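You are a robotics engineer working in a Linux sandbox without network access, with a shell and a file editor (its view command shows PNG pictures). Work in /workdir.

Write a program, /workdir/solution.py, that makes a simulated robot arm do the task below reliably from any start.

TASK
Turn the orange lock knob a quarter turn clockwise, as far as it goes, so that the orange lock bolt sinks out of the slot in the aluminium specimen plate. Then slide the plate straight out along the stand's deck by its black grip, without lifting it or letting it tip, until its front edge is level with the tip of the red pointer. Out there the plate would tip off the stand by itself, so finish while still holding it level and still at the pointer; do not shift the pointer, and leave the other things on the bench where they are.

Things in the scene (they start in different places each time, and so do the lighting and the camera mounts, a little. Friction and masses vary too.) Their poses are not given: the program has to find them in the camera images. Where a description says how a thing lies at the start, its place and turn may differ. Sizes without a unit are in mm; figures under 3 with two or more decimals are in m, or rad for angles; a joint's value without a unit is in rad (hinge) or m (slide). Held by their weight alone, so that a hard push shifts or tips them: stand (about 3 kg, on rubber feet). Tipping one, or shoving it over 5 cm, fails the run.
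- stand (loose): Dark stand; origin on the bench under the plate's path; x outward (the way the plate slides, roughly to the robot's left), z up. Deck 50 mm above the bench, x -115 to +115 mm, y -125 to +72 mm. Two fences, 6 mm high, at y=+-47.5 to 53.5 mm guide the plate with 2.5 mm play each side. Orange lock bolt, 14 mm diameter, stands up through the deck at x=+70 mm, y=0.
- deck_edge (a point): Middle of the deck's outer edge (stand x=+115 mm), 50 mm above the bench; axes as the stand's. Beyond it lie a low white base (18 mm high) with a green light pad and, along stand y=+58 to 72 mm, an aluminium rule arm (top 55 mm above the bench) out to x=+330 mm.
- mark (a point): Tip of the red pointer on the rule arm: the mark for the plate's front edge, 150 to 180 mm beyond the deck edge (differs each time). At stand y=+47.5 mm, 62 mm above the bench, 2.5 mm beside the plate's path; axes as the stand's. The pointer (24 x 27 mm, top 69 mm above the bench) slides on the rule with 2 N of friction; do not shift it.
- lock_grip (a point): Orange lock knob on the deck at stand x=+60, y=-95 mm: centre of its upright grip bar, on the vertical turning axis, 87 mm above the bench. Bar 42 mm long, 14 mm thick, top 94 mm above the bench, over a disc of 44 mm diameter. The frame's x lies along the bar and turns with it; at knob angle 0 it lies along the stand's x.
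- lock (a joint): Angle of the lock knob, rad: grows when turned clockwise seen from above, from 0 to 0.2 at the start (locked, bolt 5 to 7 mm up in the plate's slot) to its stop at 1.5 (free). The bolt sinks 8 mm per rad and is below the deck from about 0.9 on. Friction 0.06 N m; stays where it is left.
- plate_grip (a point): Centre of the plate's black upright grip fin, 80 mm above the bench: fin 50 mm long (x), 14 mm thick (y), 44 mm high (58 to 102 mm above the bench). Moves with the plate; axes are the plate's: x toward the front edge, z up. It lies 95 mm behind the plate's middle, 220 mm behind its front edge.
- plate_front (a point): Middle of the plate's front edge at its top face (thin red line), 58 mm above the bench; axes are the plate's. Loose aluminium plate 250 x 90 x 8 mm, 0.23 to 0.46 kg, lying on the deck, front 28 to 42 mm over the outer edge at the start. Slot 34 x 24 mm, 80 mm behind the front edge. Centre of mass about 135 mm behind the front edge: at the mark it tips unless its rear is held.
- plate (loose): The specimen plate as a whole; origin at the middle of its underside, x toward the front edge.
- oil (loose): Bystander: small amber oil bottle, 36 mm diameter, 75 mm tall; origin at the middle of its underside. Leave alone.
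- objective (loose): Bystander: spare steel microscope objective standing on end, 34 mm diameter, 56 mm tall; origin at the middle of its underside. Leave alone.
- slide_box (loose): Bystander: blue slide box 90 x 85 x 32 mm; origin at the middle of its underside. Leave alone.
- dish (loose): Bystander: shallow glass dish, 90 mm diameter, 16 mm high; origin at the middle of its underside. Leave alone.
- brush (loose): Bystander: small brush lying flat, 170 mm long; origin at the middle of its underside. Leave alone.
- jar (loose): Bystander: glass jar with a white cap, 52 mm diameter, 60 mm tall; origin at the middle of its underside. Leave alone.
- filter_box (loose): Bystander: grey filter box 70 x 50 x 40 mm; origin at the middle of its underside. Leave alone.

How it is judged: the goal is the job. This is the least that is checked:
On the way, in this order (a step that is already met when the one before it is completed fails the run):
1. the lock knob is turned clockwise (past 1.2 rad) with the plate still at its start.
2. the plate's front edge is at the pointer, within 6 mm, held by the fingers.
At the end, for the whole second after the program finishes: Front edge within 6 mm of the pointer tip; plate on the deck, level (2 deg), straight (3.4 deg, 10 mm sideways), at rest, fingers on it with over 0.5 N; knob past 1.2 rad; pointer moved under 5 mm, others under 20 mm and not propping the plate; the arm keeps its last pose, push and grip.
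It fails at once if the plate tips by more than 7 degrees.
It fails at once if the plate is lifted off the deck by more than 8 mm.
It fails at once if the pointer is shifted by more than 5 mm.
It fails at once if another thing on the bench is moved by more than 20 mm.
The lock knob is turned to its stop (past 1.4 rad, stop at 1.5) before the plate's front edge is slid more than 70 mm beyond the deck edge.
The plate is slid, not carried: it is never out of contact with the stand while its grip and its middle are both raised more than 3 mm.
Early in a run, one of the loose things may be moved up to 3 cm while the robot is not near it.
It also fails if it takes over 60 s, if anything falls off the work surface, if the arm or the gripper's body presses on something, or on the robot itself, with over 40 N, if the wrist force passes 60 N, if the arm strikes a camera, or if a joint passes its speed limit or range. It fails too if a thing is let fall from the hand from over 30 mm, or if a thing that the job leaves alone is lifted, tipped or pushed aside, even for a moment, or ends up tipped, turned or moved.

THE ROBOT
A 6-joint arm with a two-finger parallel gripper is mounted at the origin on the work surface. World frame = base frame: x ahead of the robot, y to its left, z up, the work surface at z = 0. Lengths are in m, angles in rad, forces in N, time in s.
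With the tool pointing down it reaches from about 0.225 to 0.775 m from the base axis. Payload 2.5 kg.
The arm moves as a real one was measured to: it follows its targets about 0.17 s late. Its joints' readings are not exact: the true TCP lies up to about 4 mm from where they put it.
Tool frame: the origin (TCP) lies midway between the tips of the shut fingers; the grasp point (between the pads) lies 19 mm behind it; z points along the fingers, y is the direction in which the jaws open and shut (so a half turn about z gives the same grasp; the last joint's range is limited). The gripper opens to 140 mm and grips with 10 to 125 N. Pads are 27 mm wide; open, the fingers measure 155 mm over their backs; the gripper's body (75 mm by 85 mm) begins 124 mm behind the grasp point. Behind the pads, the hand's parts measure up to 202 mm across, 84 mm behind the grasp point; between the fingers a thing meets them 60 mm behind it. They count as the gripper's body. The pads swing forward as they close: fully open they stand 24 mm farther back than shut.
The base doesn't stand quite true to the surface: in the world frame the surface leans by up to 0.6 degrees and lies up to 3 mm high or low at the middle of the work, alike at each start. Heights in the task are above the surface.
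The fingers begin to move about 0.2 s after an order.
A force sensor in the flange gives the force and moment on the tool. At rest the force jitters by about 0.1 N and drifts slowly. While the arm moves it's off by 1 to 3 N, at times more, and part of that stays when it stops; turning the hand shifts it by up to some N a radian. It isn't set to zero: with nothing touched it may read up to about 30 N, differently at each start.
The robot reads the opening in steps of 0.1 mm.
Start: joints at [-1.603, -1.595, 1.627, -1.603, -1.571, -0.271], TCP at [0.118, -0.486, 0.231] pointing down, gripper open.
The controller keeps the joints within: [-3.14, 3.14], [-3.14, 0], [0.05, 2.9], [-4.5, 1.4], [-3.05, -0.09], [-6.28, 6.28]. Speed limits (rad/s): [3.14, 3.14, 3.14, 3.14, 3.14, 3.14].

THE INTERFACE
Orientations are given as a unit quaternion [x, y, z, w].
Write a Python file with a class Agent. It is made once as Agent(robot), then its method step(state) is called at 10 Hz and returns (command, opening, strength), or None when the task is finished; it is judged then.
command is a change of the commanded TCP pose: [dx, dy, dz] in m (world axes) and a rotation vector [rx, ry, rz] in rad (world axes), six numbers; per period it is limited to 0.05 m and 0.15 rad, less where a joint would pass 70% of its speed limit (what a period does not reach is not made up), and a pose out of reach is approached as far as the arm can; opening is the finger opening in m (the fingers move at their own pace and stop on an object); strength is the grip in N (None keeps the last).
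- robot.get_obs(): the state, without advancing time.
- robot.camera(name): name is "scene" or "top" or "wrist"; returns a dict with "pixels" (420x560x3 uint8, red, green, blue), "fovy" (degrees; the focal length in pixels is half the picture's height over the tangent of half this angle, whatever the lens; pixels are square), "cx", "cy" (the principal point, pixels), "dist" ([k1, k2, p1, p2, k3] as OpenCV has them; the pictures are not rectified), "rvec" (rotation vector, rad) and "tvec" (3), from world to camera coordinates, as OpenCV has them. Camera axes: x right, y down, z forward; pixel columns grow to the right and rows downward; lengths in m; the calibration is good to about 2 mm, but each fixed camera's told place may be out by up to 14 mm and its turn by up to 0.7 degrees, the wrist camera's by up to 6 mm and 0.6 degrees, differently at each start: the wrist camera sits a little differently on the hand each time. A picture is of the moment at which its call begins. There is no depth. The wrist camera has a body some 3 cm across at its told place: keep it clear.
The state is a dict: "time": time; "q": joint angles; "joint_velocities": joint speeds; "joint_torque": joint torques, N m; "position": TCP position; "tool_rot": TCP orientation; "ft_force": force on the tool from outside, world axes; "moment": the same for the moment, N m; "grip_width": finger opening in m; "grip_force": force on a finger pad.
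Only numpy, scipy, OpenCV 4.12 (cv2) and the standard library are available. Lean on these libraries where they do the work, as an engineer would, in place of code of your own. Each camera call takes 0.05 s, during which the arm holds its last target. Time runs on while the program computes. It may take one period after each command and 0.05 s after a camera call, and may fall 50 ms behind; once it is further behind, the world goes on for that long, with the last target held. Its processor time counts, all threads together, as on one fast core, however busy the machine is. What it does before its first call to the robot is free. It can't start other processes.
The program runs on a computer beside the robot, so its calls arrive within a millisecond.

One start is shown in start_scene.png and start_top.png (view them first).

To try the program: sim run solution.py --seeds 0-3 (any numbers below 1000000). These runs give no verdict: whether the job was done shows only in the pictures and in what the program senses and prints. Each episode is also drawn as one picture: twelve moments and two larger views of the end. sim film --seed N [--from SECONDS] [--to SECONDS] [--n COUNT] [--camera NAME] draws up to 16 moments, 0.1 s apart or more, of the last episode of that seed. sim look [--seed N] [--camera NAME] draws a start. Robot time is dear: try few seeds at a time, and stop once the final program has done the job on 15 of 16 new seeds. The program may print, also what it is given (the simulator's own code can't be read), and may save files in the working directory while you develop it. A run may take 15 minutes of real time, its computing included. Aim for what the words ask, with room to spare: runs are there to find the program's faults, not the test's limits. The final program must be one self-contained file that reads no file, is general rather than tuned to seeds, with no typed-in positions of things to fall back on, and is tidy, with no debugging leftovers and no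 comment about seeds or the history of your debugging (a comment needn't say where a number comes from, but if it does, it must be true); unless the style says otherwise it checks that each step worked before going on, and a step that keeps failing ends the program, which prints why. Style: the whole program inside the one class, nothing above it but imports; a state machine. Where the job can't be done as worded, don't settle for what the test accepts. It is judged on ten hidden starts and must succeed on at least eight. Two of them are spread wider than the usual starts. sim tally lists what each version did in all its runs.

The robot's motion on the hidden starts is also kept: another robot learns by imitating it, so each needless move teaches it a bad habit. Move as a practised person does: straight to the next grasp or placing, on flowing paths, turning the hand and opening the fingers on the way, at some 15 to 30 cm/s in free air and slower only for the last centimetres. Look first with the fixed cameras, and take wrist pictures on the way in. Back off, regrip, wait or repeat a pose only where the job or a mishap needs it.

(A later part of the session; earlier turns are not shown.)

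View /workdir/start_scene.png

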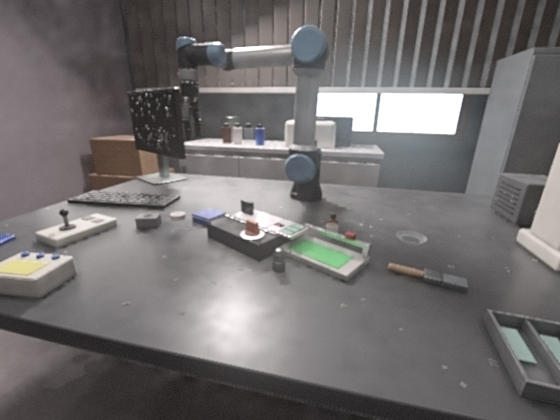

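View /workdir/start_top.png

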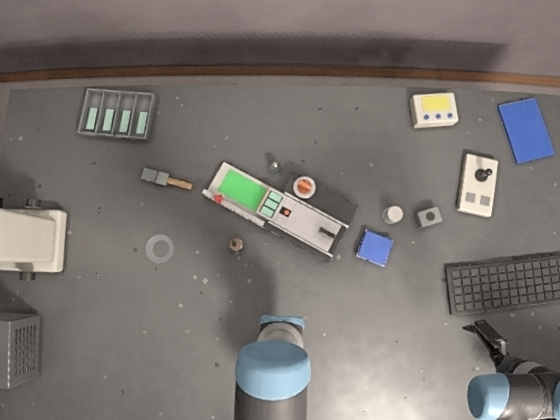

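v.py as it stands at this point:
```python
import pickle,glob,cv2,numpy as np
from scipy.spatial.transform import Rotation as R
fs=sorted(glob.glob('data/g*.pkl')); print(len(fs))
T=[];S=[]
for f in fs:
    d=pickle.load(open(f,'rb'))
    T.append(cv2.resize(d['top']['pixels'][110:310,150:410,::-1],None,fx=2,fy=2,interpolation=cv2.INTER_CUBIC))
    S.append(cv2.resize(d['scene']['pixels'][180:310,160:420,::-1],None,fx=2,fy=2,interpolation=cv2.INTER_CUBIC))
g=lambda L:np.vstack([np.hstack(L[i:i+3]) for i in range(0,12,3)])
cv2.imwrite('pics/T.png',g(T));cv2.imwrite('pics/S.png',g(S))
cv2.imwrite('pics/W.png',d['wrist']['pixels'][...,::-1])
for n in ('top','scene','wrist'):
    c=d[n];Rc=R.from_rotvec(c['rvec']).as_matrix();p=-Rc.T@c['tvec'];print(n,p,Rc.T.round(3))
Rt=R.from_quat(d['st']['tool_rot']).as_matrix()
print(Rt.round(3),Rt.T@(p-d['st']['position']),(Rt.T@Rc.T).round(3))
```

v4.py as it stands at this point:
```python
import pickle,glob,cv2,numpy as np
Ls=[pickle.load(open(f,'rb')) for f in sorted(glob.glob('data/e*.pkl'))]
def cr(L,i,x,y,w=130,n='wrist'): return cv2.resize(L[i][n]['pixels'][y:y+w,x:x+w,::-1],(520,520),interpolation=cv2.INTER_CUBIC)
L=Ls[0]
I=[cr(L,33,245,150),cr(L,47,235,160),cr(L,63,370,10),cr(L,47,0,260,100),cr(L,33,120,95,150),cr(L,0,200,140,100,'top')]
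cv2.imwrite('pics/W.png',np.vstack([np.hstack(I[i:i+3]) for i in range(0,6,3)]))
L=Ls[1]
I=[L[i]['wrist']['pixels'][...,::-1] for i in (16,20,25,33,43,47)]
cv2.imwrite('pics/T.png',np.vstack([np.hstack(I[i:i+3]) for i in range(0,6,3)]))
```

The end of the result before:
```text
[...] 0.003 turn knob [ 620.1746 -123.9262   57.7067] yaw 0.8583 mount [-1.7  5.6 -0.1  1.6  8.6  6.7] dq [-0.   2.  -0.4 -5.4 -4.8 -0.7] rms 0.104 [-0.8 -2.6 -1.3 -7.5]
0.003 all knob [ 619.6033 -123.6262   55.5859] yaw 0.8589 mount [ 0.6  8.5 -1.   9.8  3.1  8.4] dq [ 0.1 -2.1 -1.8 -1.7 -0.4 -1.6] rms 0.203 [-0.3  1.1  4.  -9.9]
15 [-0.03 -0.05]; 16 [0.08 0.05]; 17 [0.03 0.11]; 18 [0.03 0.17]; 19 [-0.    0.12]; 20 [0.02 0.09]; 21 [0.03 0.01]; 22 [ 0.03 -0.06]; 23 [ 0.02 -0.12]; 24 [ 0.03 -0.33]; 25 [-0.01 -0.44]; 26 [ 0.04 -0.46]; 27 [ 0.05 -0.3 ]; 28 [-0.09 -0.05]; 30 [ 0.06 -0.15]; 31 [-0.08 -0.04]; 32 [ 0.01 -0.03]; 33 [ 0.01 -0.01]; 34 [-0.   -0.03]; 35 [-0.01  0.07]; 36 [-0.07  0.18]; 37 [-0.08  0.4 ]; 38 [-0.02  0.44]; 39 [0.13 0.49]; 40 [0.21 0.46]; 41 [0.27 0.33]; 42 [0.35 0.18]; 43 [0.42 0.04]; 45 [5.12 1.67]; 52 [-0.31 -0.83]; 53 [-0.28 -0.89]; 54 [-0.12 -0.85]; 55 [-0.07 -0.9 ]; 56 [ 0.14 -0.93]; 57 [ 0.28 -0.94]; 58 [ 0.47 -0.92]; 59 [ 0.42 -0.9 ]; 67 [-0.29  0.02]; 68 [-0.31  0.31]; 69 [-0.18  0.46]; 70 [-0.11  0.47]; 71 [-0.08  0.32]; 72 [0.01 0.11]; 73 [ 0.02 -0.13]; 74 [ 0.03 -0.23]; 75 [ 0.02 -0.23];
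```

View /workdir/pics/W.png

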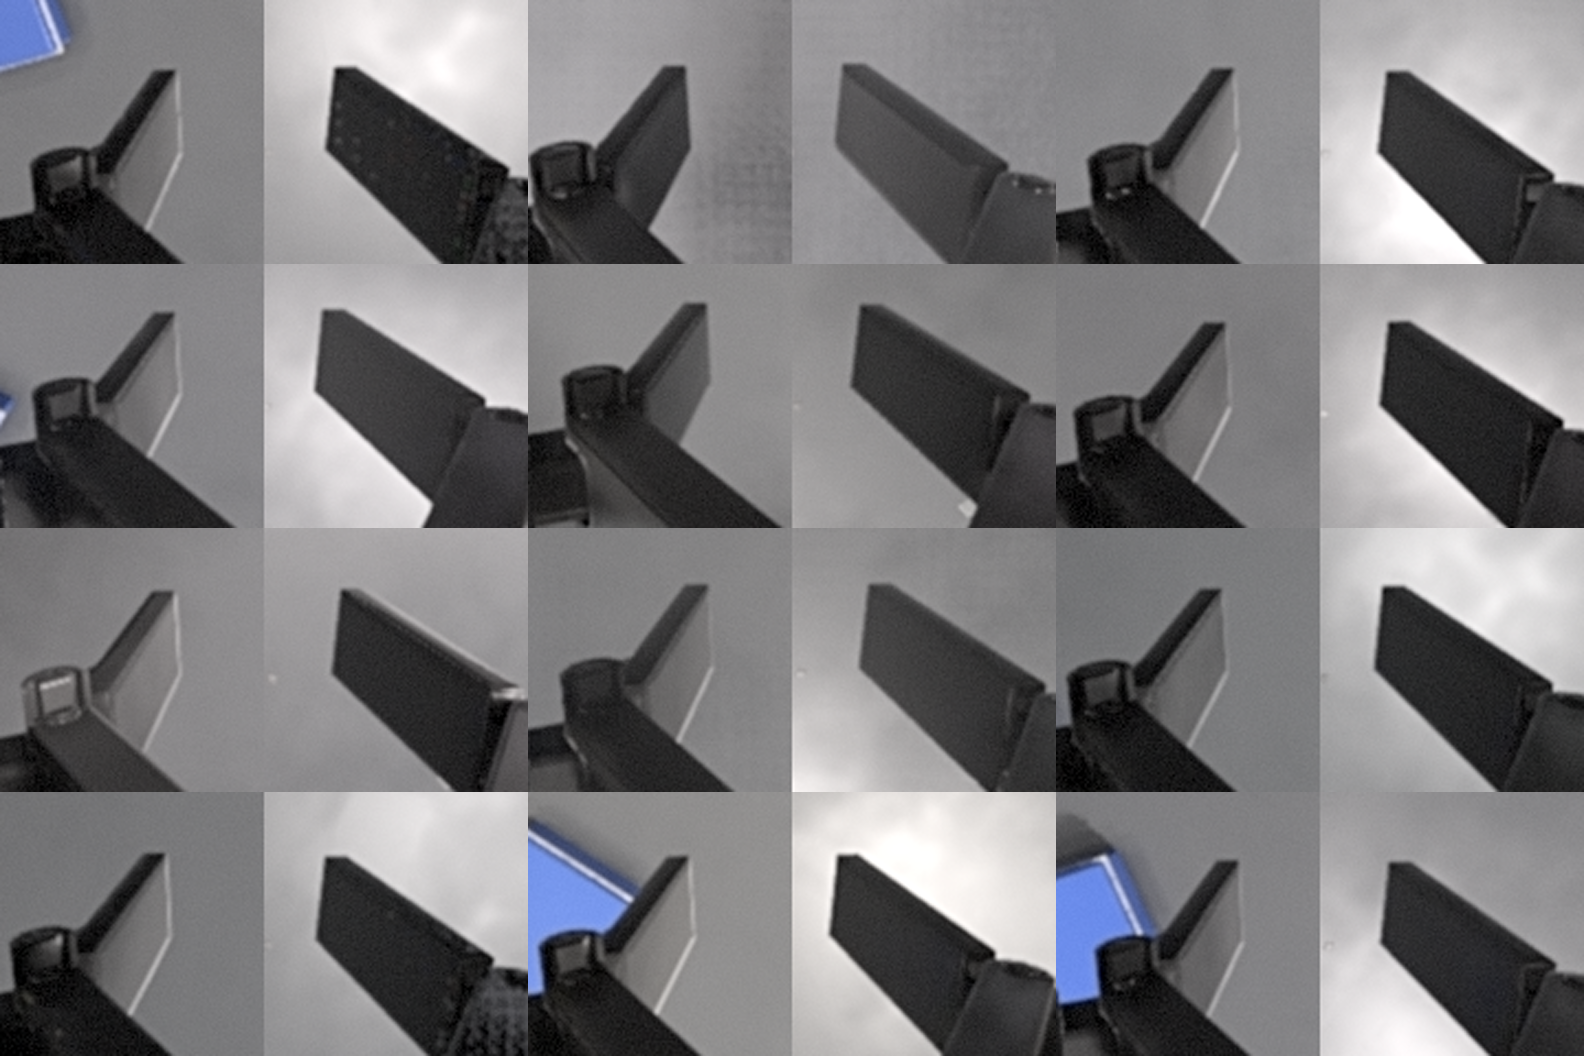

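```bash
cd /workdir; cat > solution.py <<'E'
import cv2
import numpy as np
from scipy.optimize import least_squares
from scipy.spatial.transform import Rotation


class Agent:
    """Unlocks the specimen stand and slides its plate out to the pointer.

    A state machine: each state is a method that runs once per period, moves the target
    pose and may hand over to the next state. The top camera finds the stand roughly, the
    wrist camera (calibrated on the fingertips) refines it on the way in. The plate is
    pushed with the hand leaning back, so that the wrist camera sees front edge and pointer.
    """

    # Stand geometry in the stand's frame (m, rad).
    KNOB = np.array([0.060, -0.095])
    BOLT = np.array([0.070, 0.0])
    PAD_MIDDLE = np.array([0.227, 0.0])  # of the part of the light pad that the plate leaves in view
    DIAL_RADIUS = 0.034
    DIAL_Z = 0.0555                      # dial ring and raised bolt
    PLATE_Z = 0.0585
    WINDOW_PITCH = 0.026
    WINDOWS_TO_FRONT = 0.032
    FIN_TO_FRONT = 0.220
    MARK_RANGE = (0.255, 0.305)
    KNOB_STOP = 1.5

    # Grasps.
    OPEN = 0.140
    CLEAR = 0.046                        # opening that clears the bar and the fin
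    THICKNESS = 0.014                    # of both the bar and the fin
    KNOB_TCP_Z = 0.074
    FIN_TCP_Z = 0.074
    FIN_TCP_AHEAD = 0.008
    LEAN = np.radians(35)
    KNOB_GRIP = 20.0
    FIN_GRIP = 40.0
    STOP_TORQUE = 0.18
    PRESS = 8.0                          # holds the overhanging plate down on the deck

    # Motion, per period.
    FREE_STEP = 0.029
    SLIDE_STEP = 0.012
    TURN_STEP = 0.135
    MAX_TURN = 0.148
    YIELD = 2e-5                         # m per N of unwanted force

    TRIES = 3
    TIME_LIMIT = 55.0
    PIXEL = 0.0005                       # of a rectified picture

    def __init__(self, robot):
        cv2.setNumThreads(1)
        self.robot = robot
        self.obs = None
        self.state = self.survey
        self.tick = 0                    # periods spent in the present state
        self.failures = {}
        self.position = None             # target pose
        self.rotation = None
        self.opening = self.OPEN
        self.strength = self.KNOB_GRIP
        self.force_zero = np.zeros(3)
        self.torque_zero = 0.0
        self.tip_scores = 0.0
        self.mount = np.zeros(4)         # wrist camera's error: shift in its own axes, and roll
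        self.stand = None                # x, y, z, yaw in the world
        self.plate = np.array([0.118, 0.0, 0.0])  # middle window's x, y and the yaw, on the stand
        self.knob_angle = 0.1
        self.mark = None                 # pointer's x on the stand
        self.sightings = 0

    # ------------------------------------------------------------------ state machine

    def step(self, state):
        self.obs = state
        if self.position is None:
            self.adopt_pose()
        position, rotation = self.position.copy(), self.rotation
        if state["time"] > self.TIME_LIMIT:
            self.stop("out of time")
        while self.state is not None:
            running = self.state
            running()
            if self.state == running:
                break
        if self.state is None:
            return None
        self.tick += 1
        turn = (self.rotation * rotation.inv()).as_rotvec()
        turn *= min(1.0, self.MAX_TURN / max(np.linalg.norm(turn), 1e-9))
        self.rotation = Rotation.from_rotvec(turn) * rotation
        return np.r_[self.position - position, turn], self.opening, self.strength
E
cat > vis.py <<'E'
import cv2, numpy as np
from scipy.optimize import least_squares
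from scipy.spatial.transform import Rotation
exec(open('/workdir/solution.py').read())
E
cat > fing.py <<'E'
import pickle,glob,cv2,numpy as np
from scipy.spatial.transform import Rotation as R
np.set_printoptions(precision=2,suppress=True,linewidth=200)
def tips(c,st,T=.0075):
    f=210/np.tan(np.radians(c['fovy'])/2);K=np.array([[f,0,c['cx']],[0,f,c['cy']],[0,0,1]])
    Rc=R.from_rotvec(c['rvec']);Rt=R.from_quat(st['tool_rot'])
    pr=lambda P:(lambda X:X[:,:2]/X[:,2:])((Rc.apply(Rt.apply(P)+st['position'])+c['tvec'])@K.T)
    g=np.log(cv2.cvtColor(c['pixels'],cv2.COLOR_RGB2GRAY).astype(np.float32)+20)
    gx,gy=cv2.Sobel(g,-1,1,0),cv2.Sobel(g,-1,0,1);out=[]
    for s in (-1,1):
        C,A,B,D=pr(np.array([[-.0135,s*.07,-.024],[.0135,s*.07,-.024],[.0135,s*(.07+T),-.024],[.0135,s*(.07+T),-.06]]))
        sc=0
        for (p,q),signed in (((C,A),0),((A,B),1),((B,D),1)):
            d=(q-p)/np.linalg.norm(q-p);n=s*np.array([d[1],-d[0]]);G=(gx*n[0]+gy*n[1]).astype(np.float32)
            G=np.clip(G if signed else abs(G),0,None)**.5
            sc=sc+np.mean([cv2.getRectSubPix(G,(41,41),tuple(x)) for x in np.linspace(p,q,14)[1:-1]],0)
        big=cv2.resize(sc,None,fx=5,fy=5,interpolation=cv2.INTER_CUBIC);_,m,_,l=cv2.minMaxLoc(big)
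        out.append(((np.array(l)-102)/5,m,np.array([C,A,B,D])))
    return out
if __name__=='__main__':
  I=[]
  for f in sorted(glob.glob('data/g*.pkl')):
    d=pickle.load(open(f,'rb'));o=tips(d['wrist'],d['st']);print([(a,round(b,2)) for a,b,_ in o],[round(sum(x[1] for x in tips(d['wrist'],d['st'],T)),2) for T in (.005,.006,.007,.008,.009)])
    im=cv2.resize(d['wrist']['pixels'][...,::-1],None,fx=4,fy=4,interpolation=cv2.INTER_CUBIC)
    for a,_,P in o: cv2.polylines(im,[np.round((P+a)*4+1.5).astype(np.int32)],False,(0,0,255))
    I.append(np.hstack([im[900:1180,640:900],im[900:1180,1680:1940]]))
  cv2.imwrite('/workdir/pics/W.png',np.vstack([np.hstack(I[i:i+3]) for i in range(0,12,3)]))
E
python3 fing.py
```

View /workdir/pics/W.png

```text
[(array([2.2, 8.6]), 3.53), (array([2.8, 8. ]), 5.53)] [10.31, 10.13, 9.54, 8.44, 7.27]
[(array([-7.4,  6.8]), 4.4), (array([-6.4,  6.2]), 3.48)] [8.16, 8.63, 8.31, 7.29, 6.15]
[(array([3. , 7.8]), 3.46), (array([0.8, 9.8]), 4.79)] [9.79, 9.5, 8.78, 7.64, 6.63]
[(array([ 1.8, -1.4]), 3.39), (array([-2.4, -2.2]), 4.9)] [8.69, 8.94, 8.5, 7.9, 6.92]
[(array([ 2. , -5.4]), 3.77), (array([ 1.8, -4.6]), 4.26)] [7.93, 8.31, 8.29, 7.67, 6.75]
[(array([-1. ,  3.4]), 3.49), (array([2.2, 3.6]), 5.53)] [9.82, 10.1, 9.51, 8.62, 7.53]
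[(array([1.6, 5.2]), 3.55), (array([5.8, 6.2]), 3.99)] [8.37, 8.25, 7.76, 7.16, 6.48]
[(array([3.8, 2.4]), 2.93), (array([5.6, 2.6]), 4.09)] [7.31, 7.54, 7.22, 6.71, 6.04]
[(array([-4. ,  4.6]), 3.65), (array([-0.6,  3.8]), 5.66)] [9.83, 10.24, 9.89, 8.65, 7.56]
[(array([-2.8,  4.4]), 3.83), (array([-1.4,  6.8]), 5.09)] [9.95, 9.89, 9.32, 8.42, 7.08]
[(array([-4.6,  5.8]), 3.45), (array([-8.4,  6.2]), 4.91)] [10.05, 9.78, 8.84, 7.79, 6.8]
[(array([5.4, 7.8]), 3.26), (array([2.2, 9.4]), 4.61)] [9.39, 9.16, 8.33, 7.3, 6.56]
```

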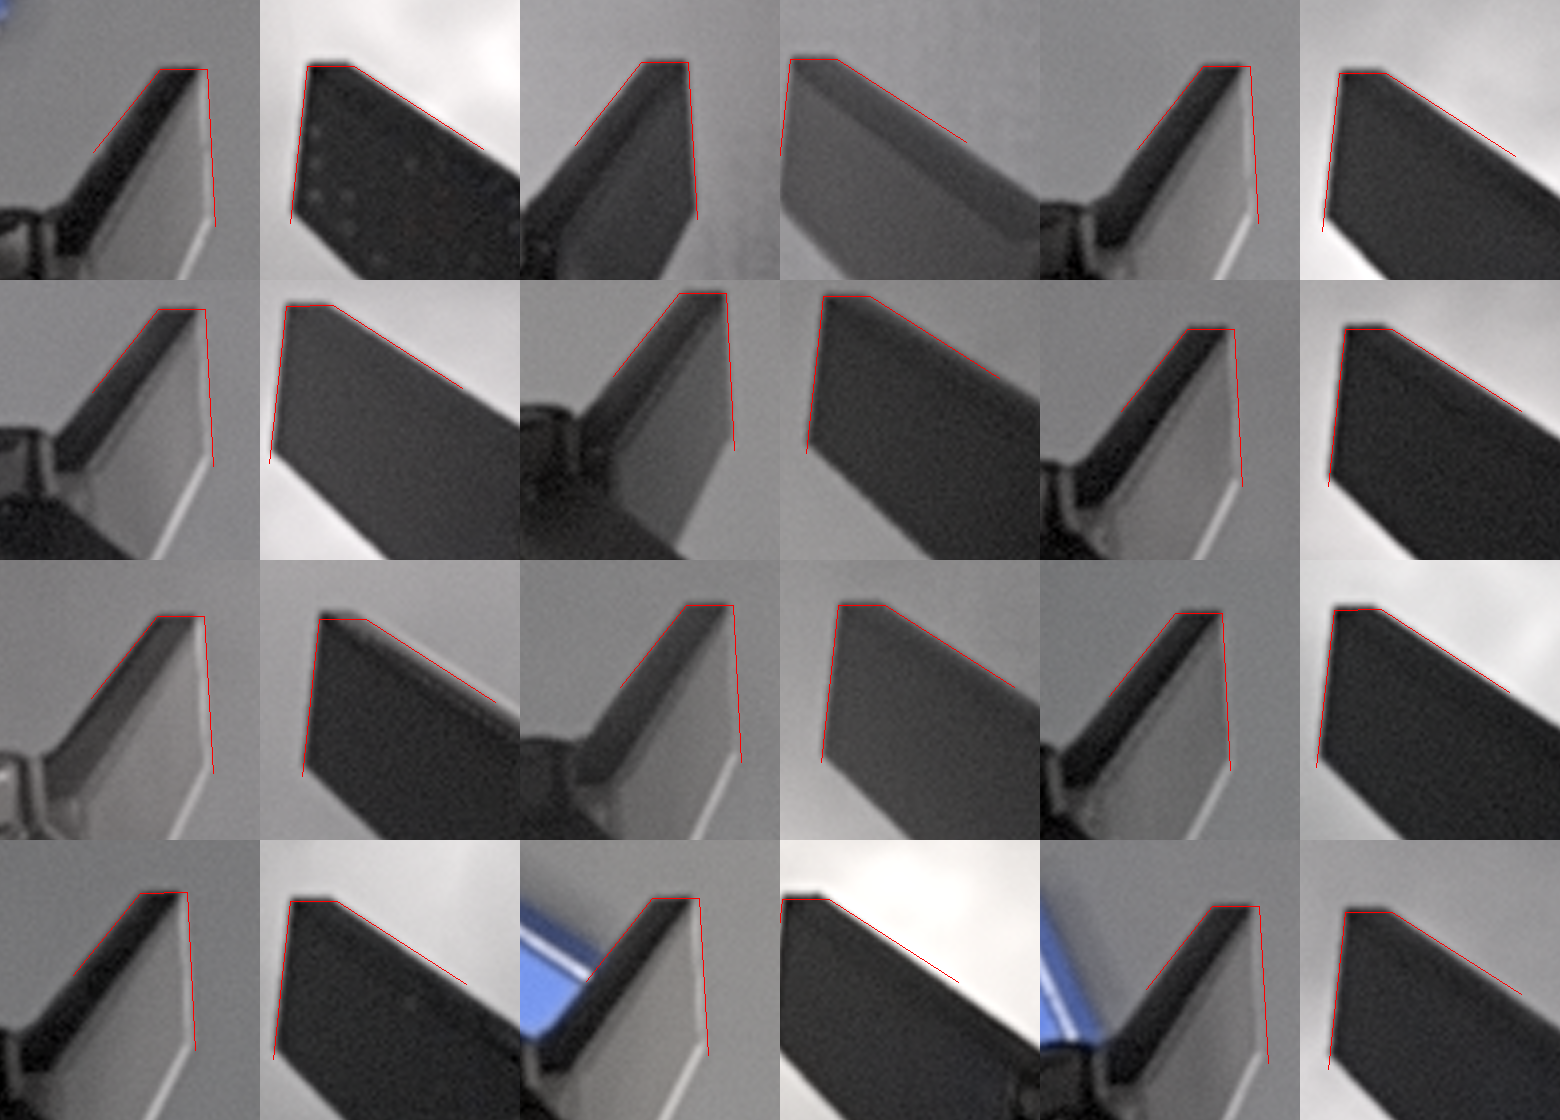

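```bash
cd /workdir; cat > solution.py <<'E'
import cv2
import numpy as np
from scipy.optimize import least_squares
from scipy.spatial.transform import Rotation


class Agent:
    """Unlocks the specimen stand and slides its plate out to the pointer.

    A state machine: each state is a method that runs once per period, moves the target
    pose and may hand over to another state. The top camera finds the stand roughly; the
    wrist camera, calibrated on the fingertips, refines that on the way in. The plate is
    pushed with the hand leaning back, so that the wrist camera sees front edge and pointer.
    Lengths are in m, angles in rad, forces in N.
    """

    # Geometry in the stand's frame.
    KNOB = np.array([0.060, -0.095])
    BOLT = np.array([0.070, 0.0])
    LIGHT_PAD = np.array([0.227, 0.0])   # middle of the part that the plate leaves in view
    DIAL_RADIUS = 0.034                  # the light ring under the knob
    DIAL_Z = 0.0555                      # also the top of the raised bolt
    PLATE_Z = 0.0585
    WINDOW_PITCH = 0.026                 # the three pale green windows on the plate
    WINDOWS_TO_FRONT = 0.032
    FIN_TO_FRONT = 0.220
    POINTER_Y = 0.063
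    KNOB_STOP = 1.5

    # Grasps.
    CLEAR = 0.046                        # opening that clears the bar and the fin
    THICKNESS = 0.014                    # of both the bar and the fin
    TCP_Z = 0.074                        # on both the bar and the fin
    TCP_AHEAD = 0.008                    # of the fin's centre
    LEAN = np.radians(35)
    KNOB_GRIP = 20.0
    FIN_GRIP = 40.0
    STOP_TORQUE = 0.18
    PRESS = 8.0                          # holds the overhanging plate down on the deck

    # Motion, per period.
    FREE_STEP = 0.029
    SLIDE_STEP = 0.013
    TURN_STEP = 0.14
    MAX_TURN = 0.149
    YIELD = 2e-5                         # m per N of unwanted force

    # Rectified pictures: 1 mm pixels in the plane of the plate's top face.
    PLAN_ORIGIN = np.array([-0.050, -0.210])
    PLAN_SIZE = (400, 330)

    TRIES = 3
    TIME_LIMIT = 55.0

    def __init__(self, robot):
        cv2.setNumThreads(1)
        self.robot = robot
        self.obs = None
        self.state = self.survey
        self.tick = 0                    # periods spent in the present state
        self.failures = {}

        self.position = None             # the target pose
        self.rotation = None
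        self.opening = 0.140
        self.strength = self.KNOB_GRIP
        self.move_ticks = 0
        self.speed = 0.0
        self.hand_angle = 0.0            # the knob angle that the target pose stands for
        self.resume = None               # the state that follows backing off
        self.force_zero = np.zeros(3)
        self.torque_zero = 0.0

        self.tip_scores = []
        self.mount = None                # wrist camera's error: shift in its own axes, roll
        self.stand = None                # x, y, z, yaw in the world
        self.plate = np.array([0.118, 0.0, 0.0])  # middle window's x, y and yaw on the stand
        self.knob_angle = 0.1
        self.mark = None                 # the pointer's x on the stand
        self.sightings = 0
        self.slide_goal = None           # the TCP's x on the stand with the plate at the mark

    # ------------------------------------------------------------------ state machine

    def step(self, state):
        self.obs = state
        if self.position is None:
            self.position = np.array(state["position"], float)
            self.rotation = Rotation.from_quat(state["tool_rot"])
        position, rotation = self.position.copy(), self.rotation
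        if state["time"] > self.TIME_LIMIT:
            self.stop("out of time")
        running = None
        while self.state is not None and self.state != running:
            running = self.state
            running()
        if self.state is None:
            return None
        self.tick += 1
        shift = self.capped(self.position - position, 0.045)
        turn = self.capped((self.rotation * rotation.inv()).as_rotvec(), self.MAX_TURN)
        self.position = position + shift
        self.rotation = Rotation.from_rotvec(turn) * rotation
        return np.r_[shift, turn], self.opening, self.strength

    def enter(self, state):
        self.state, self.tick, self.speed = state, 0, 0.0

    def stop(self, reason):
        print(f"Stopped in {self.state.__name__}: {reason}.")
        self.state = None

    def retry(self, reason, state):
        """Lets go, backs off and resumes at `state`, unless this has happened too often."""
        self.failures[reason] = self.failures.get(reason, 0) + 1
        if self.failures[reason] >= self.TRIES:
            return self.stop(f"{reason}, {self.TRIES} times")
        print(f"Trying again: {reason}.")
        self.resume = state
        self.enter(self.back_off)

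    def survey(self):
        if self.find_stand(self.picture("top")):
            self.enter(self.reach_knob)
        elif self.tick >= 10:
            self.stop("the top camera does not see the stand")

    def reach_knob(self):
        if self.tick == 0:
            self.plan_move(*self.knob_pose())
        left = self.move_ticks - self.tick
        if self.mount is None:
            if self.tick % 3 == 0:
                self.calibrate_on_fingertips(self.picture("wrist"))
        else:
            self.opening = self.CLEAR
            if 2 <= left <= 16 and left % 2 == 0:
                view = self.picture("wrist")
                if self.locate(view, refine_all=True):
                    self.knob_angle = self.measure_knob(view)
                    self.sightings += 1
        if left <= 5 and self.sightings < 2:
            return self.retry("the wrist camera does not see the knob", self.reach_knob)
        if self.bumped(left):
            return self.retry("touched something above the knob", self.reach_knob)
        if left == 0:
            return self.enter(self.grip_knob)
        self.glide(*self.knob_pose(), across=(0.0, 1 - 6 / self.move_ticks),
                   down=(max(0.0, 1 - 19 / self.move_ticks), 1.0))

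    def grip_knob(self):
        if self.close_fingers(self.KNOB_GRIP):
            self.hand_angle = self.knob_angle
            self.enter(self.turn_knob)
        elif self.tick > 15:
            self.retry("the fingers missed the knob", self.reach_knob)

    def turn_knob(self):
        """Turns briskly to just short of the stop, then creeps until the stop is felt."""
        angle = self.held_knob_angle()
        torque = self.obs["moment"][2] - self.torque_zero
        if torque > self.STOP_TORQUE and angle > self.KNOB_STOP - 0.07:
            self.knob_angle = self.KNOB_STOP
            return self.enter(self.release_knob)
        if torque > 4 * self.STOP_TORQUE or angle > self.KNOB_STOP + 0.2 or not self.holding():
            self.knob_angle = min(angle, self.KNOB_STOP)
            return self.retry("the knob did not turn to its stop", self.reach_knob)
        left = max(self.KNOB_STOP - self.hand_angle, 0.0)
        self.speed = max(self.ramp(left, self.TURN_STEP, 0.045, 0.03), 0.012)
        self.hand_angle += self.speed
        self.rotation = self.hand_rotation(-self.hand_angle)
        self.position[:2] += self.give_way(self.force())[:2]

    def release_knob(self):
        self.opening = self.CLEAR
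        if self.obs["grip_width"] > self.THICKNESS + 0.004:
            self.enter(self.reach_fin)
        elif self.tick > 15:
            self.stop("the fingers do not open")

    def reach_fin(self):
        if self.tick == 0:
            self.plan_move(*self.fin_pose())
        left = self.move_ticks - self.tick
        if left in (3, 5):
            self.locate(self.picture("wrist"), refine_all=False)
        if self.bumped(left):
            return self.retry("touched something above the plate's grip", self.reach_fin)
        if left == 0:
            return self.enter(self.grip_fin)
        position, rotation = self.fin_pose()
        if left > 8:
            position[2] += 0.050
        rise = 1 - 8 / self.move_ticks
        self.glide(position, rotation, across=(2 / self.move_ticks, 1 - 3 / self.move_ticks),
                   down=(0.0, rise) if left > 8 else (rise, 1.0))

    def grip_fin(self):
        if self.close_fingers(self.FIN_GRIP):
            travel = self.mark - self.plate[0] - self.WINDOWS_TO_FRONT
            self.slide_goal = self.on_stand(self.position)[0] + travel
            self.sightings = 0
            self.enter(self.slide)
        elif self.tick > 15:
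            self.retry("the fingers missed the plate's grip", self.reach_fin)

    def slide(self):
        """Pushes the plate out, pressed lightly on the deck, until it is seen at the mark."""
        axes = self.stand_rotation()
        force = axes.inv().apply(self.force())
        if not self.holding():
            return self.stop("lost the plate's grip")
        if abs(force[0]) > 22:
            return self.stop("the plate is jammed")
        hand = self.on_stand(self.obs["position"])[0]
        if self.slide_goal - hand < 0.045:
            gap = self.measure_gap(self.picture("wrist"))
            if gap is not None:
                self.sightings += 1
                self.slide_goal += (hand + gap - self.slide_goal) / min(self.sightings, 2)
                at_rest = abs(self.on_stand(self.position)[0] - hand) < 0.0006
                if at_rest and abs(gap) < 0.0015 and force[2] > self.PRESS / 2:
                    print(f"Done: front edge {1000 * gap:+.1f} mm short of the pointer, "
                          f"held down with {force[2]:.0f} N.")
                    self.state = None
                    return
        if self.tick > 60:
            return self.stop("could not confirm the plate at the pointer; still holding it")
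        left = self.slide_goal - self.on_stand(self.position)[0]
        self.speed = self.ramp(abs(left), self.SLIDE_STEP, 0.003, 0.0014)
        lift = np.clip(self.YIELD * (force[2] - self.PRESS), -0.0005, 0.0005)
        self.position += axes.apply([np.sign(left) * self.speed, self.give_way(force)[1], lift])

    def back_off(self):
        """Opens the fingers, then rises to where the wrist camera has a good view."""
        self.opening = self.CLEAR
        self.move_ticks = 14
        above = np.r_[self.position[:2], max(self.position[2], 0.170)]
        self.glide(above, self.rotation, across=(0.0, 1.0), down=(0.25, 1.0))
        if self.tick == self.move_ticks:
            self.sightings = 0
            self.enter(self.resume)

    # ------------------------------------------------------------------ poses and motion

    def stand_rotation(self):
        return Rotation.from_euler("z", self.stand[3])

    def in_world(self, point):
        return self.stand_rotation().apply(point) + self.stand[:3]

    def on_stand(self, point):
        return self.stand_rotation().inv().apply(point - self.stand[:3])

    def hand_rotation(self, yaw, lean=0.0):
        """Fingers down and the camera ahead, at `yaw` from the stand's x axis."""
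        return Rotation.from_euler("ZYX", [self.stand[3] + yaw, -lean, np.pi])

    def knob_pose(self):
        return self.in_world([*self.KNOB, self.TCP_Z]), self.hand_rotation(-self.knob_angle)

    def fin_pose(self):
        x = self.plate[0] + self.WINDOWS_TO_FRONT - self.FIN_TO_FRONT + self.TCP_AHEAD
        return self.in_world([x, 0.0, self.TCP_Z]), self.hand_rotation(0.0, self.LEAN)

    def held_knob_angle(self):
        bar = self.stand_rotation().inv() * Rotation.from_quat(self.obs["tool_rot"])
        x, y, _ = bar.apply([1.0, 0.0, 0.0])
        return -np.arctan2(y, x)

    @staticmethod
    def capped(vector, limit):
        return vector * min(1.0, limit / max(np.linalg.norm(vector), 1e-12))

    def ramp(self, left, top, speed_up, slow_down):
        """The next step's length when speeding up, cruising and braking over `left`."""
        braking = np.sqrt(2 * slow_down * left + slow_down ** 2 / 4) - slow_down / 2
        return min(self.speed + speed_up, top, braking, left)

    @staticmethod
    def progress(u):
        """Share of a move done at share `u` of its time, with a soft start and end."""
        grid = np.linspace(0.0, 1.0, 101)
        speed = np.sin(np.pi / 2 * np.minimum(np.minimum(grid, 1 - grid) / 0.25, 1.0))
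        done = np.r_[0.0, np.cumsum(speed[1:] + speed[:-1])]
        return np.interp(u, grid, done / done[-1])

    def plan_move(self, position, rotation):
        cruise = max(np.linalg.norm(position - self.position) / self.FREE_STEP,
                     (rotation * self.rotation.inv()).magnitude() / self.TURN_STEP)
        self.move_ticks = max(int(np.ceil(cruise / 0.82)) + 5, 16)

    def glide(self, position, rotation, across, down):
        """One period's share of the way left to a goal that may still be being refined.

        `across` (travel and turn) and `down` (height) are spans of the move's time.
        """
        def share(start, end):
            now, then = self.progress((np.array([self.tick, self.tick + 1]) / self.move_ticks
                                       - start) / (end - start))
            return (then - now) / (1 - now) if now < 0.999 else 1.0

        part = share(*across)
        self.position += (position - self.position) * [part, part, share(*down)]
        turn = (rotation * self.rotation.inv()).as_rotvec()
        self.rotation = Rotation.from_rotvec(part * turn) * self.rotation

    # ------------------------------------------------------------------ touch

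    def zero_sensor(self):
        self.force_zero = np.array(self.obs["ft_force"], float)
        self.torque_zero = self.obs["moment"][2]

    def force(self):
        return self.obs["ft_force"] - self.force_zero

    def bumped(self, ticks_left):
        """Whether the hand meets something during the last descent of a move."""
        if ticks_left >= 6:
            self.zero_sensor()
        return np.linalg.norm(self.force()) > 14

    def give_way(self, force):
        """A small step along the part of `force` that is beyond the sensor's error."""
        return self.capped(self.YIELD * (force - np.clip(force, -2.0, 2.0)), 0.001)

    def holding(self):
        return (abs(self.obs["grip_width"] - self.THICKNESS) < 0.004
                and self.obs["grip_force"] > 4)

    def close_fingers(self, strength):
        """Closes on the bar or the fin; true once it is held."""
        self.opening, self.strength = 0.0, strength
        if self.obs["grip_width"] > self.THICKNESS + 0.012 and np.linalg.norm(self.force()) < 6:
            self.zero_sensor()
        self.position += self.give_way(self.force())
        return self.holding()

    # ------------------------------------------------------------------ vision

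    def picture(self, name):
        """An undistorted picture, with its camera matrix and its world-to-camera transform."""
        camera = self.robot.camera(name)
        focal = camera["pixels"].shape[0] / 2 / np.tan(np.radians(camera["fovy"]) / 2)
        lens = np.array([[focal, 0, camera["cx"]], [0, focal, camera["cy"]], [0, 0, 1]])
        pose = np.c_[Rotation.from_rotvec(camera["rvec"]).as_matrix(), camera["tvec"]]
        if name == "wrist" and self.mount is not None:
            pose = self.remounted(pose, self.mount)
        image = cv2.undistort(camera["pixels"], lens, np.asarray(camera["dist"], float))
        return {"image": image, "lens": lens, "pose": pose}

    @staticmethod
    def remounted(pose, mount):
        pose = Rotation.from_euler("z", mount[3]).as_matrix() @ pose
        pose[:, 3] += mount[:3]
        return pose

    @staticmethod
    def project(view, points):
        pixels = (points @ view["pose"][:, :3].T + view["pose"][:, 3]) @ view["lens"].T
        return pixels[..., :2] / pixels[..., 2:]

    @staticmethod
    def unproject(view, pixel, height):
        """The world x, y of the point at `height` that is seen at `pixel`."""
        plane = view["lens"] @ view["pose"] @ [[1, 0, 0], [0, 1, 0], [0, 0, height], [0, 0, 1]]
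        point = np.linalg.solve(plane, [*pixel, 1.0])
        return point[:2] / point[2]

    @staticmethod
    def colours(image):
        """Masks of the green, the orange and the red parts of a picture."""
        hue, saturation, value = cv2.split(cv2.cvtColor(image, cv2.COLOR_RGB2HSV))
        vivid = (saturation > 70) & (value > 60)
        return (vivid & (hue > 45) & (hue < 80), vivid & (hue > 5) & (hue < 18),
                vivid & ((hue <= 5) | (hue > 170)))

    @staticmethod
    def blobs(mask, smallest, largest):
        """Centres of the blobs whose area is within bounds, the largest first."""
        _, _, stats, centres = cv2.connectedComponentsWithStats(mask.astype(np.uint8))
        areas = stats[:, cv2.CC_STAT_AREA]
        return [centres[i] for i in np.argsort(-areas) if i and smallest <= areas[i] <= largest]

    def find_stand(self, view):
        """Rough stand pose and mark, from the light pad, knob and pointer that agree best."""
        green, orange, red = self.colours(view["image"])
        pads = [self.unproject(view, p, 0.018) for p in self.blobs(green, 300, 2500)]
        knobs = [self.unproject(view, p, 0.078) for p in self.blobs(orange, 60, 400)]
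        pointers = [self.unproject(view, p, 0.066) for p in self.blobs(red, 15, 150)]
        best = 0.020
        across = self.POINTER_Y - self.KNOB[1]
        for knob in knobs:
            for pointer in pointers:
                span = pointer - knob
                along = np.sqrt(max(span @ span - across ** 2, 0.0))
                if not 0.180 < along < 0.260:
                    continue
                yaw = np.arctan2(span[1], span[0]) - np.arctan2(across, along)
                axes = Rotation.from_euler("z", yaw).as_matrix()[:2, :2]
                origin = knob - axes @ self.KNOB
                for pad in pads:
                    misfit = np.linalg.norm(origin + axes @ self.LIGHT_PAD - pad)
                    if misfit < best:
                        best = misfit
                        self.stand = np.r_[origin, 0.0, yaw]
                        self.mark = self.KNOB[0] + along
        return self.stand is not None

    def calibrate_on_fingertips(self, view):
        """Finds the wrist camera's mounting error from two pictures of the open fingertips."""
        outline = np.array([[-0.0127, 0.070, -0.024], [0.0127, 0.070, -0.024],
                            [0.0127, 0.076, -0.024], [0.0127, 0.076, -0.060]])
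        hand = Rotation.from_quat(self.obs["tool_rot"])
        grey = np.log(cv2.cvtColor(view["image"], cv2.COLOR_RGB2GRAY).astype(np.float32) + 20)
        slope_u, slope_v = cv2.Sobel(grey, -1, 1, 0), cv2.Sobel(grey, -1, 0, 1)
        tips, scores = [], np.zeros((2, 41, 41), np.float32)
        for side, score in zip((-1, 1), scores):
            corners = hand.apply(outline * [1, side, 1]) + self.obs["position"]
            tips.append(corners[1])
            pixels = self.project(view, corners)
            for start, end, weight in zip(pixels, pixels[1:], (0.5, 1.0, 1.0)):
                du, dv = side * (end - start) / np.linalg.norm(end - start)
                edges = np.sqrt(np.maximum(dv * slope_u - du * slope_v, 0)).astype(np.float32)
                for point in np.linspace(start, end, 14)[1:-1]:
                    score += weight * cv2.getRectSubPix(edges, (41, 41), tuple(point))
        self.tip_scores.append(scores)
        if len(self.tip_scores) < 2:
            return
        tips = np.array(tips)
        seen = self.project(view, tips)
        for pixel, score in zip(seen, sum(self.tip_scores)):
            fine = cv2.resize(score, None, fx=5, fy=5, interpolation=cv2.INTER_CUBIC)
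            pixel += (np.array(cv2.minMaxLoc(fine)[3]) - 102) / 5

        def misfit(mount):
            moved = dict(view, pose=self.remounted(view["pose"], mount))
            return np.r_[(self.project(moved, tips) - seen).ravel() / 0.5, mount / 0.005]

        self.mount = least_squares(misfit, np.zeros(4), x_scale=0.005).x

    def plan_view(self, view):
        """The picture rectified to the plate's plane, and the homography back to the picture."""
        axes = self.stand_rotation().as_matrix()
        corner = self.in_world([*self.PLAN_ORIGIN, self.PLATE_Z])
        back = view["lens"] @ view["pose"] @ np.r_[np.c_[axes[:, :2] / 1000, corner], [[0, 0, 1]]]
        plan = cv2.warpPerspective(view["image"], back, self.PLAN_SIZE,
                                   flags=cv2.INTER_LINEAR | cv2.WARP_INVERSE_MAP)
        return plan, back

    def find_windows(self, plan):
        """Centres of the plate's three windows in a plan view, in order of y, or None."""
        red, green, blue = cv2.split(plan.astype(np.float32))
        pale_green = (green - red > 0.08 * green) & (blue > 0.72 * green) & (green > 90)
        centres = self.blobs(pale_green, 550, 1100)
        pitch = 1000 * self.WINDOW_PITCH
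        for middle in centres:
            row = sorted((c for c in centres if np.linalg.norm(c - middle) < 1.15 * pitch),
                         key=lambda c: c[1])
            if len(row) == 3 and np.linalg.norm(row[0] + row[2] - 2 * row[1]) < 1.5:
                return np.array(row)
        return None

    def find_dial(self, plan, centre):
        """Centre of the light ring under the knob, searched for near `centre`, or None."""
        value = plan.max(axis=2).astype(np.float32)
        angles = np.linspace(0, 2 * np.pi, 72, endpoint=False)
        rays = np.c_[np.cos(angles), np.sin(angles)]
        radius = 1000 * self.DIAL_RADIUS
        for reach in (9, 4):
            radii = np.arange(radius - reach, radius + reach, 0.25)
            grid = (centre + rays[:, None] * radii[:, None]).astype(np.float32)
            profiles = cv2.remap(value, grid, None, cv2.INTER_LINEAR)
            falls = profiles[:, :-6] - profiles[:, 6:]
            rim = centre + rays * radii[3:-3][falls.argmax(axis=1), None]
            fit = least_squares(
                lambda c: np.r_[np.linalg.norm(rim - c[:2], axis=1) - c[2], c[2] - radius],
                [*centre, radius], loss="cauchy", f_scale=0.5)
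            centre = fit.x[:2]
        return centre if np.mean(np.abs(fit.fun) < 0.7) > 0.6 else None

    def locate(self, view, refine_all):
        """Fits the stand's pose, and the plate's on it, to windows, dial and bolt."""
        plan, back = self.plan_view(view)
        windows = self.find_windows(plan)
        if windows is None:
            return False
        left = (windows[2] - windows[0]) / np.linalg.norm(windows[2] - windows[0])
        axes = np.array([[left[1], -left[0]], left])
        origin = windows[1] - 1000 * self.plate[:2] @ axes
        bolts = []
        if self.knob_angle < 0.4:
            bolts = [b for b in self.blobs(self.colours(plan)[1], 100, 240)
                     if np.linalg.norm(b - origin - 1000 * self.BOLT @ axes) < 14][:1]
        if bolts:
            origin = bolts[0] - 1000 * self.BOLT @ axes
        dial = self.find_dial(plan, origin + 1000 * self.KNOB @ axes)
        if dial is None:
            return False
        seen = cv2.perspectiveTransform(np.array([[*windows, dial, *bolts]]), back)[0]
        start = np.r_[self.stand, self.plate]
        spread = np.r_[[0.03, 0.03, 0.005, 0.1] if refine_all else [0.005, 0.005, 0.0005, 0.002],
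                       [0.01, 0.003, 0.02] if bolts else [0.0005, 0.0005, 0.003]]

        def misfit(x):
            points = [[x[4] - k * x[6], x[5] + k, self.PLATE_Z]
                      for k in (-self.WINDOW_PITCH, 0.0, self.WINDOW_PITCH)]
            points += [[*self.KNOB, self.DIAL_Z], [*self.BOLT, self.DIAL_Z]]
            points = Rotation.from_euler("z", x[3]).apply(points[:len(seen)]) + x[:3]
            return np.r_[(self.project(view, points) - seen).ravel() / 0.3, (x - start) / spread]

        fit = least_squares(misfit, start, x_scale=spread)
        if np.abs(fit.fun[:seen.size]).max() > 5:
            return False
        self.stand, self.plate = fit.x[:4], fit.x[4:]
        return True

    @staticmethod
    def prism(outline, bottom, top):
        return np.array([[x, y, z] for x, y in outline for z in (bottom, top)])

    def best_silhouette(self, view, mask, shapes):
        """Index and overlap of the shape (convex parts, on the stand) that fits `mask` best."""
        zoom = 3
        hulls = [[self.project(view, self.in_world(part)) for part in shape] for shape in shapes]
        corners = np.vstack([part for hull in hulls for part in hull])
        low = np.maximum(corners.min(axis=0).astype(int) - 2, 0)
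        high = np.minimum(corners.max(axis=0).astype(int) + 3, mask.shape[::-1])
        if np.any(high - low < 4):
            return 0, 0.0
        patch = mask[low[1]:high[1], low[0]:high[0]].astype(np.float32)
        patch = cv2.resize(patch, None, fx=zoom, fy=zoom) > 0.5
        overlaps = []
        for hull in hulls:
            drawn = np.zeros(patch.shape, np.uint8)
            for part in hull:
                points = np.round(16 * ((part - low + 0.5) * zoom - 0.5)).astype(np.int32)
                cv2.fillConvexPoly(drawn, cv2.convexHull(points), 1, shift=4)
            overlaps.append(np.sum(patch & (drawn > 0)) / max(np.sum(patch | (drawn > 0)), 1))
        return int(np.argmax(overlaps)), max(overlaps)

    def measure_knob(self, view):
        """The knob's angle from its orange outline; the last value if that is unclear."""
        around = np.linspace(0, 2 * np.pi, 16, endpoint=False)
        disc = self.prism(0.022 * np.c_[np.cos(around), np.sin(around)], 0.056, 0.062)
        bar = self.prism([(x, y) for x in (-0.021, 0.021) for y in (-0.007, 0.007)], 0.062, 0.094)
        axis = [*self.KNOB, 0.0]
        angles = np.clip(self.knob_angle + np.linspace(-0.24, 0.24, 17), 0.0, self.KNOB_STOP)
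        shapes = [(disc + axis, Rotation.from_euler("z", -a).apply(bar) + axis) for a in angles]
        best, overlap = self.best_silhouette(view, self.colours(view["image"])[1], shapes)
        return (self.knob_angle + angles[best]) / 2 if overlap > 0.7 else self.knob_angle

    def measure_gap(self, view):
        """How far the plate's front edge is short of the pointer's tip, or None."""
        windows = self.find_windows(self.plan_view(view)[0])
        if windows is None:
            return None
        x, y = self.PLAN_ORIGIN + windows.mean(axis=0) / 1000
        block = self.prism([(u, v) for u in (-0.012, 0.012) for v in (0.055, 0.075)], 0.055, 0.069)
        tip = self.prism([(-0.007, 0.055), (0.007, 0.055), (0.0, 0.0475)], 0.059, 0.065)
        marks = self.mark + np.linspace(-0.015, 0.015, 61)
        shapes = [(block + [m, y, 0.0], tip + [m, y, 0.0]) for m in marks]
        best, overlap = self.best_silhouette(view, self.colours(view["image"])[2], shapes)
        if overlap < 0.5:
            return None
        return marks[best] - x - self.WINDOWS_TO_FRONT
E
cat > wrap.txt <<'E'


import pickle, time
_Base = Agent
class _Tap:
    def __init__(s, r, a): s.r=r; s.a=a
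    def camera(s, n):
        c=s.r.camera(n); s.a.e[n]=c; return c
class Agent(_Base):
    def __init__(s, robot):
        s.log=[]; s.raw=robot; super().__init__(_Tap(robot,s))
    def step(s, st):
        s.e={'st':st,'pre':{k:np.copy(getattr(s,k)) if getattr(s,k) is not None else None for k in ('stand','plate','mount','mark','knob_angle')}}; s.log.append(s.e)
        t=time.process_time(); out=super().step(st)
        s.e.update(cpu=time.process_time()-t,out=out,name=s.state.__name__ if s.state else None,pos=s.position.copy(),F=s.force(),M=st['moment'][2]-s.torque_zero,goal=s.slide_goal,
            **{k:np.copy(getattr(s,k)) if getattr(s,k) is not None else None for k in ('stand','plate','mount','mark','knob_angle')})
        if out is None:
            s.e['end']={n:s.raw.camera(n) for n in ('top','scene','wrist')}
            import hashlib
            h=hashlib.md5(np.round(s.log[0]['top']['rvec'],6).tobytes()).hexdigest()[:6]
            print('log',h); pickle.dump(s.log,open(f'/workdir/data/r_{h}.pkl','wb'))
        return out
E
cat > off.py <<'E'
import pickle,glob,cv2,numpy as np,time
from solution import Agent
np.set_printoptions(precision=4,suppress=True,linewidth=200)
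class Rb:
    def camera(s,n): return s.e[n]
if __name__=='__main__':
  r=Rb()
  for f in sorted(glob.glob('data/g*.pkl')):
    r.e=pickle.load(open(f,'rb'));a=Agent(r);a.obs=r.e['st'];ok=a.find_stand(a.picture('top'))
    for _ in range(2): a.calibrate_on_fingertips(a.picture('wrist'))
    print(ok,a.stand,a.mark,a.mount)
  for f in sorted(glob.glob('data/e*.pkl')):
    L=pickle.load(open(f,'rb'));a=Agent(r);r.e=L[0];a.find_stand(a.picture('top'));print(a.stand,a.mark)
    for i in (0,1): r.e=L[i];a.obs=r.e['st'] ;a.calibrate_on_fingertips(a.picture('wrist'))
    print(a.mount)
    for i in list(range(12,44,2))+[53,56,69,75]:
        r.e=L[i];t=time.time();v=a.picture('wrist');ok=a.locate(v,True)
        if ok:a.knob_angle=a.measure_knob(v)
        print(i,ok,a.stand,a.in_world([.06,-.095,0])*1000,a.plate,round(a.knob_angle,3),round(time.time()-t,3))
E
python3 off.py
```

```text
True [ 0.4768 -0.1958  0.      0.7959] 0.28892225873022176 [ 0.0006  0.0041 -0.0035 -0.0032]
True [0.46   0.0103 0.     1.3606] 0.2723530458962071 [-0.0048  0.0029 -0.0026 -0.0025]
True [ 0.5194 -0.1056  0.      0.8455] 0.28380209789991084 [ 0.0007  0.0045 -0.0009  0.0052]
True [ 0.4902 -0.0713  0.      0.8217] 0.27865462202990854 [-0.0008 -0.0019  0.0008 -0.0045]
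True [ 0.455  -0.0696  0.      0.9482] 0.2630884834559805 [ 0.001  -0.0044 -0.0013  0.0032]
True [ 0.5253 -0.0679  0.      1.1446] 0.2664241985152706 [-0.0009  0.0008 -0.0055 -0.0019]
True [0.485  0.0081 0.     1.0337] 0.2960242805609895 [ 0.0007  0.0019 -0.0062  0.    ]
True [ 0.4719 -0.0431  0.      1.2568] 0.28664258264864384 [ 0.0019  0.0001 -0.0042 -0.0006]
True [ 0.4797 -0.0585  0.      0.9339] 0.27194718895946957 [-0.0021  0.0012 -0.0044 -0.0025]
True [ 0.4924 -0.0764  0.      1.2691] 0.29136355704540917 [-0.0024  0.0022 -0.0041  0.0058]
True [ 0.4476 -0.1316  0.      0.8777] 0.2781195114092593 [-0.0048  0.003   0.0009 -0.0006]
True [ 0.4098 -0.135   0.      0.813 ] 0.2665851247238946 [0.0019 0.0045 0.0004 0.0032]
[ 0.5253 -0.0679  0.      1.1446] 0.2664241985152706
[-0.0009  0.0008 -0.0055 -0.0019]
12 False [ 0.5253 -0.0679  0.      1.1446] [636.629  -52.4984   0.    ] [0.118 0.    0.   ] 0.1 0.003
14 False [ 0.5253 -0.0679  0.      1.1446] [636.629  -52.4984   0.    ] [0.118 0.    0.   ] 0.1 0.003
16 False [ 0.5253 -0.0679  0.      1.1446] [636.629  -52.4984   0.    ] [0.118 0.    0.   ] 0.1 0.003
18 True [ 0.5249 -0.0579 -0.0001  1.1414] [636.2945 -42.8831  -0.0743] [ 0.1181 -0.0003  0.0009] 0.115 0.012
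20 True [ 0.5245 -0.058  -0.0002  1.1419] [635.8843 -42.9221  -0.192 ] [ 0.1179 -0.0005  0.0007] 0.13 0.011
22 False [ 0.5245 -0.058  -0.0002  1.1419] [635.8843 -42.9221  -0.192 ] [ 0.1179 -0.0005  0.0007] 0.13 0.003
24 False [ 0.5245 -0.058  -0.0002  1.1419] [635.8843 -42.9221  -0.192 ] [ 0.1179 -0.0005  0.0007] 0.13 0.003
26 False [ 0.5245 -0.058  -0.0002  1.1419] [635.8843 -42.9221  -0.192 ] [ 0.1179 -0.0005  0.0007] 0.13 0.003
28 True [ 0.5243 -0.0583 -0.0004  1.1417] [635.6919 -43.3134  -0.4203] [ 0.1178 -0.0004  0.0003] 0.07 0.011
30 True [ 0.5245 -0.0583  0.0001  1.1412] [635.8659 -43.3128   0.0759] [ 0.1178 -0.0004  0.0001] 0.035 0.011
32 True [ 0.5246 -0.0584  0.0001  1.1414] [635.9166 -43.3825   0.1019] [ 0.1178 -0.0005  0.0003] 0.02 0.011
34 True [ 0.5246 -0.0588 -0.0005  1.1438] [635.9317 -43.5452  -0.5184] [ 0.1183 -0.0004 -0.0042] 0.035 0.011
36 True [ 0.5244 -0.0589  0.0002  1.145 ] [635.727  -43.461    0.1585] [ 0.1182 -0.0007 -0.0038] 0.035 0.011
38 True [ 0.5243 -0.0589  0.0005  1.1468] [635.5296 -43.2573   0.5399] [ 0.1182 -0.0008 -0.0037] 0.065 0.011
40 True [ 0.5237 -0.0585  0.0002  1.1452] [635.0465 -43.0317   0.2146] [ 0.1181 -0.0007 -0.004 ] 0.08 0.011
42 False [ 0.5237 -0.0585  0.0002  1.1452] [635.0465 -43.0317   0.2146] [ 0.1181 -0.0007 -0.004 ] 0.08 0.003
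53 False [ 0.5237 -0.0585  0.0002  1.1452] [635.0465 -43.0317   0.2146] [ 0.1181 -0.0007 -0.004 ] 0.08 0.003
56 True [ 0.5246 -0.059   0.0001  1.1478] [635.8586 -43.2595   0.0826] [ 0.1182 -0.0011 -0.0033] 0.11 0.012
69 True [ 0.5254 -0.0595 -0.0008  1.1477] [636.6287 -43.8222  -0.8312] [ 0.1184 -0.0011 -0.0012] 0.11 0.012
75 True [ 0.5246 -0.0594 -0.001   1.1458] [635.911  -43.9539  -0.9538] [ 0.1182 -0.001   0.0002] 0.065 0.011
[ 0.5194 -0.1056  0.      0.8455] 0.28380209789991084
[ 0.0007  0.0045 -0.0009  0.0052]
12 False [ 0.5194 -0.1056  0.      0.8455] [ 630.3228 -123.7001    0.    ] [0.118 0.    0.   ] 0.1 0.002
14 False [ 0.5194 -0.1056  0.      0.8455] [ 630.3228 -123.7001    0.    ] [0.118 0.    0.   ] 0.1 0.002
16 False [ 0.5194 -0.1056  0.      0.8455] [ 630.3228 -123.7001    0.    ] [0.118 0.    0.   ] 0.1 0.002
18 True [ 0.5094 -0.1094 -0.0049  0.8765] [ 620.802  -124.0541   -4.9165] [ 0.1173 -0.0001 -0.0022] 0.145 0.011
20 False [ 0.5094 -0.1094 -0.0049  0.8765] [ 620.802  -124.0541   -4.9165] [ 0.1173 -0.0001 -0.0022] 0.145 0.002
22 False [ 0.5094 -0.1094 -0.0049  0.8765] [ 620.802  -124.0541   -4.9165] [ 0.1173 -0.0001 -0.0022] 0.145 0.002
24 False [ 0.5094 -0.1094 -0.0049  0.8765] [ 620.802  -124.0541   -4.9165] [ 0.1173 -0.0001 -0.0022] 0.145 0.002
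26 False [ 0.5094 -0.1094 -0.0049  0.8765] [ 620.802  -124.0541   -4.9165] [ 0.1173 -0.0001 -0.0022] 0.145 0.002
28 False [ 0.5094 -0.1094 -0.0049  0.8765] [ 620.802  -124.0541   -4.9165] [ 0.1173 -0.0001 -0.0022] 0.145 0.002
30 True [ 0.5082 -0.1077 -0.0012  0.8501] [ 619.2095 -125.3336   -1.1832] [0.1138 0.0002 0.0069] 0.13 0.01
32 True [ 0.5082 -0.1076 -0.001   0.8481] [ 619.1802 -125.4304   -0.9548] [0.1137 0.0002 0.0087] 0.13 0.011
34 True [ 0.5082 -0.1076 -0.0011  0.8483] [ 619.1698 -125.4568   -1.1317] [0.1137 0.0003 0.0131] 0.13 0.011
36 True [ 0.5081 -0.1075 -0.001   0.847 ] [ 619.0665 -125.4603   -1.0427] [0.1138 0.0003 0.0082] 0.13 0.01
38 True [ 0.5079 -0.1072 -0.0012  0.8443] [ 618.7685 -125.4544   -1.1823] [0.1138 0.0006 0.008 ] 0.13 0.01
40 True [ 0.507  -0.1066 -0.0026  0.84  ] [ 617.7542 -125.3398   -2.5599] [0.114  0.0011 0.0139] 0.13 0.011
42 False [ 0.507  -0.1066 -0.0026  0.84  ] [ 617.7542 -125.3398   -2.5599] [0.114  0.0011 0.0139] 0.13 0.002
53 False [ 0.507  -0.1066 -0.0026  0.84  ] [ 617.7542 -125.3398   -2.5599] [0.114  0.0011 0.0139] 0.13 0.002
56 False [ 0.507  -0.1066 -0.0026  0.84  ] [ 617.7542 -125.3398   -2.5599] [0.114  0.0011 0.0139] 0.13 0.002
69 True [ 0.5092 -0.1077 -0.0001  0.8539] [ 620.2366 -124.9249   -0.0755] [ 0.1141 -0.0007  0.0055] 0.1 0.011
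75 False [ 0.5092 -0.1077 -0.0001  0.8539] [ 620.2366 -124.9249   -0.0755] [ 0.1141 -0.0007  0.0055] 0.1 0.002
```

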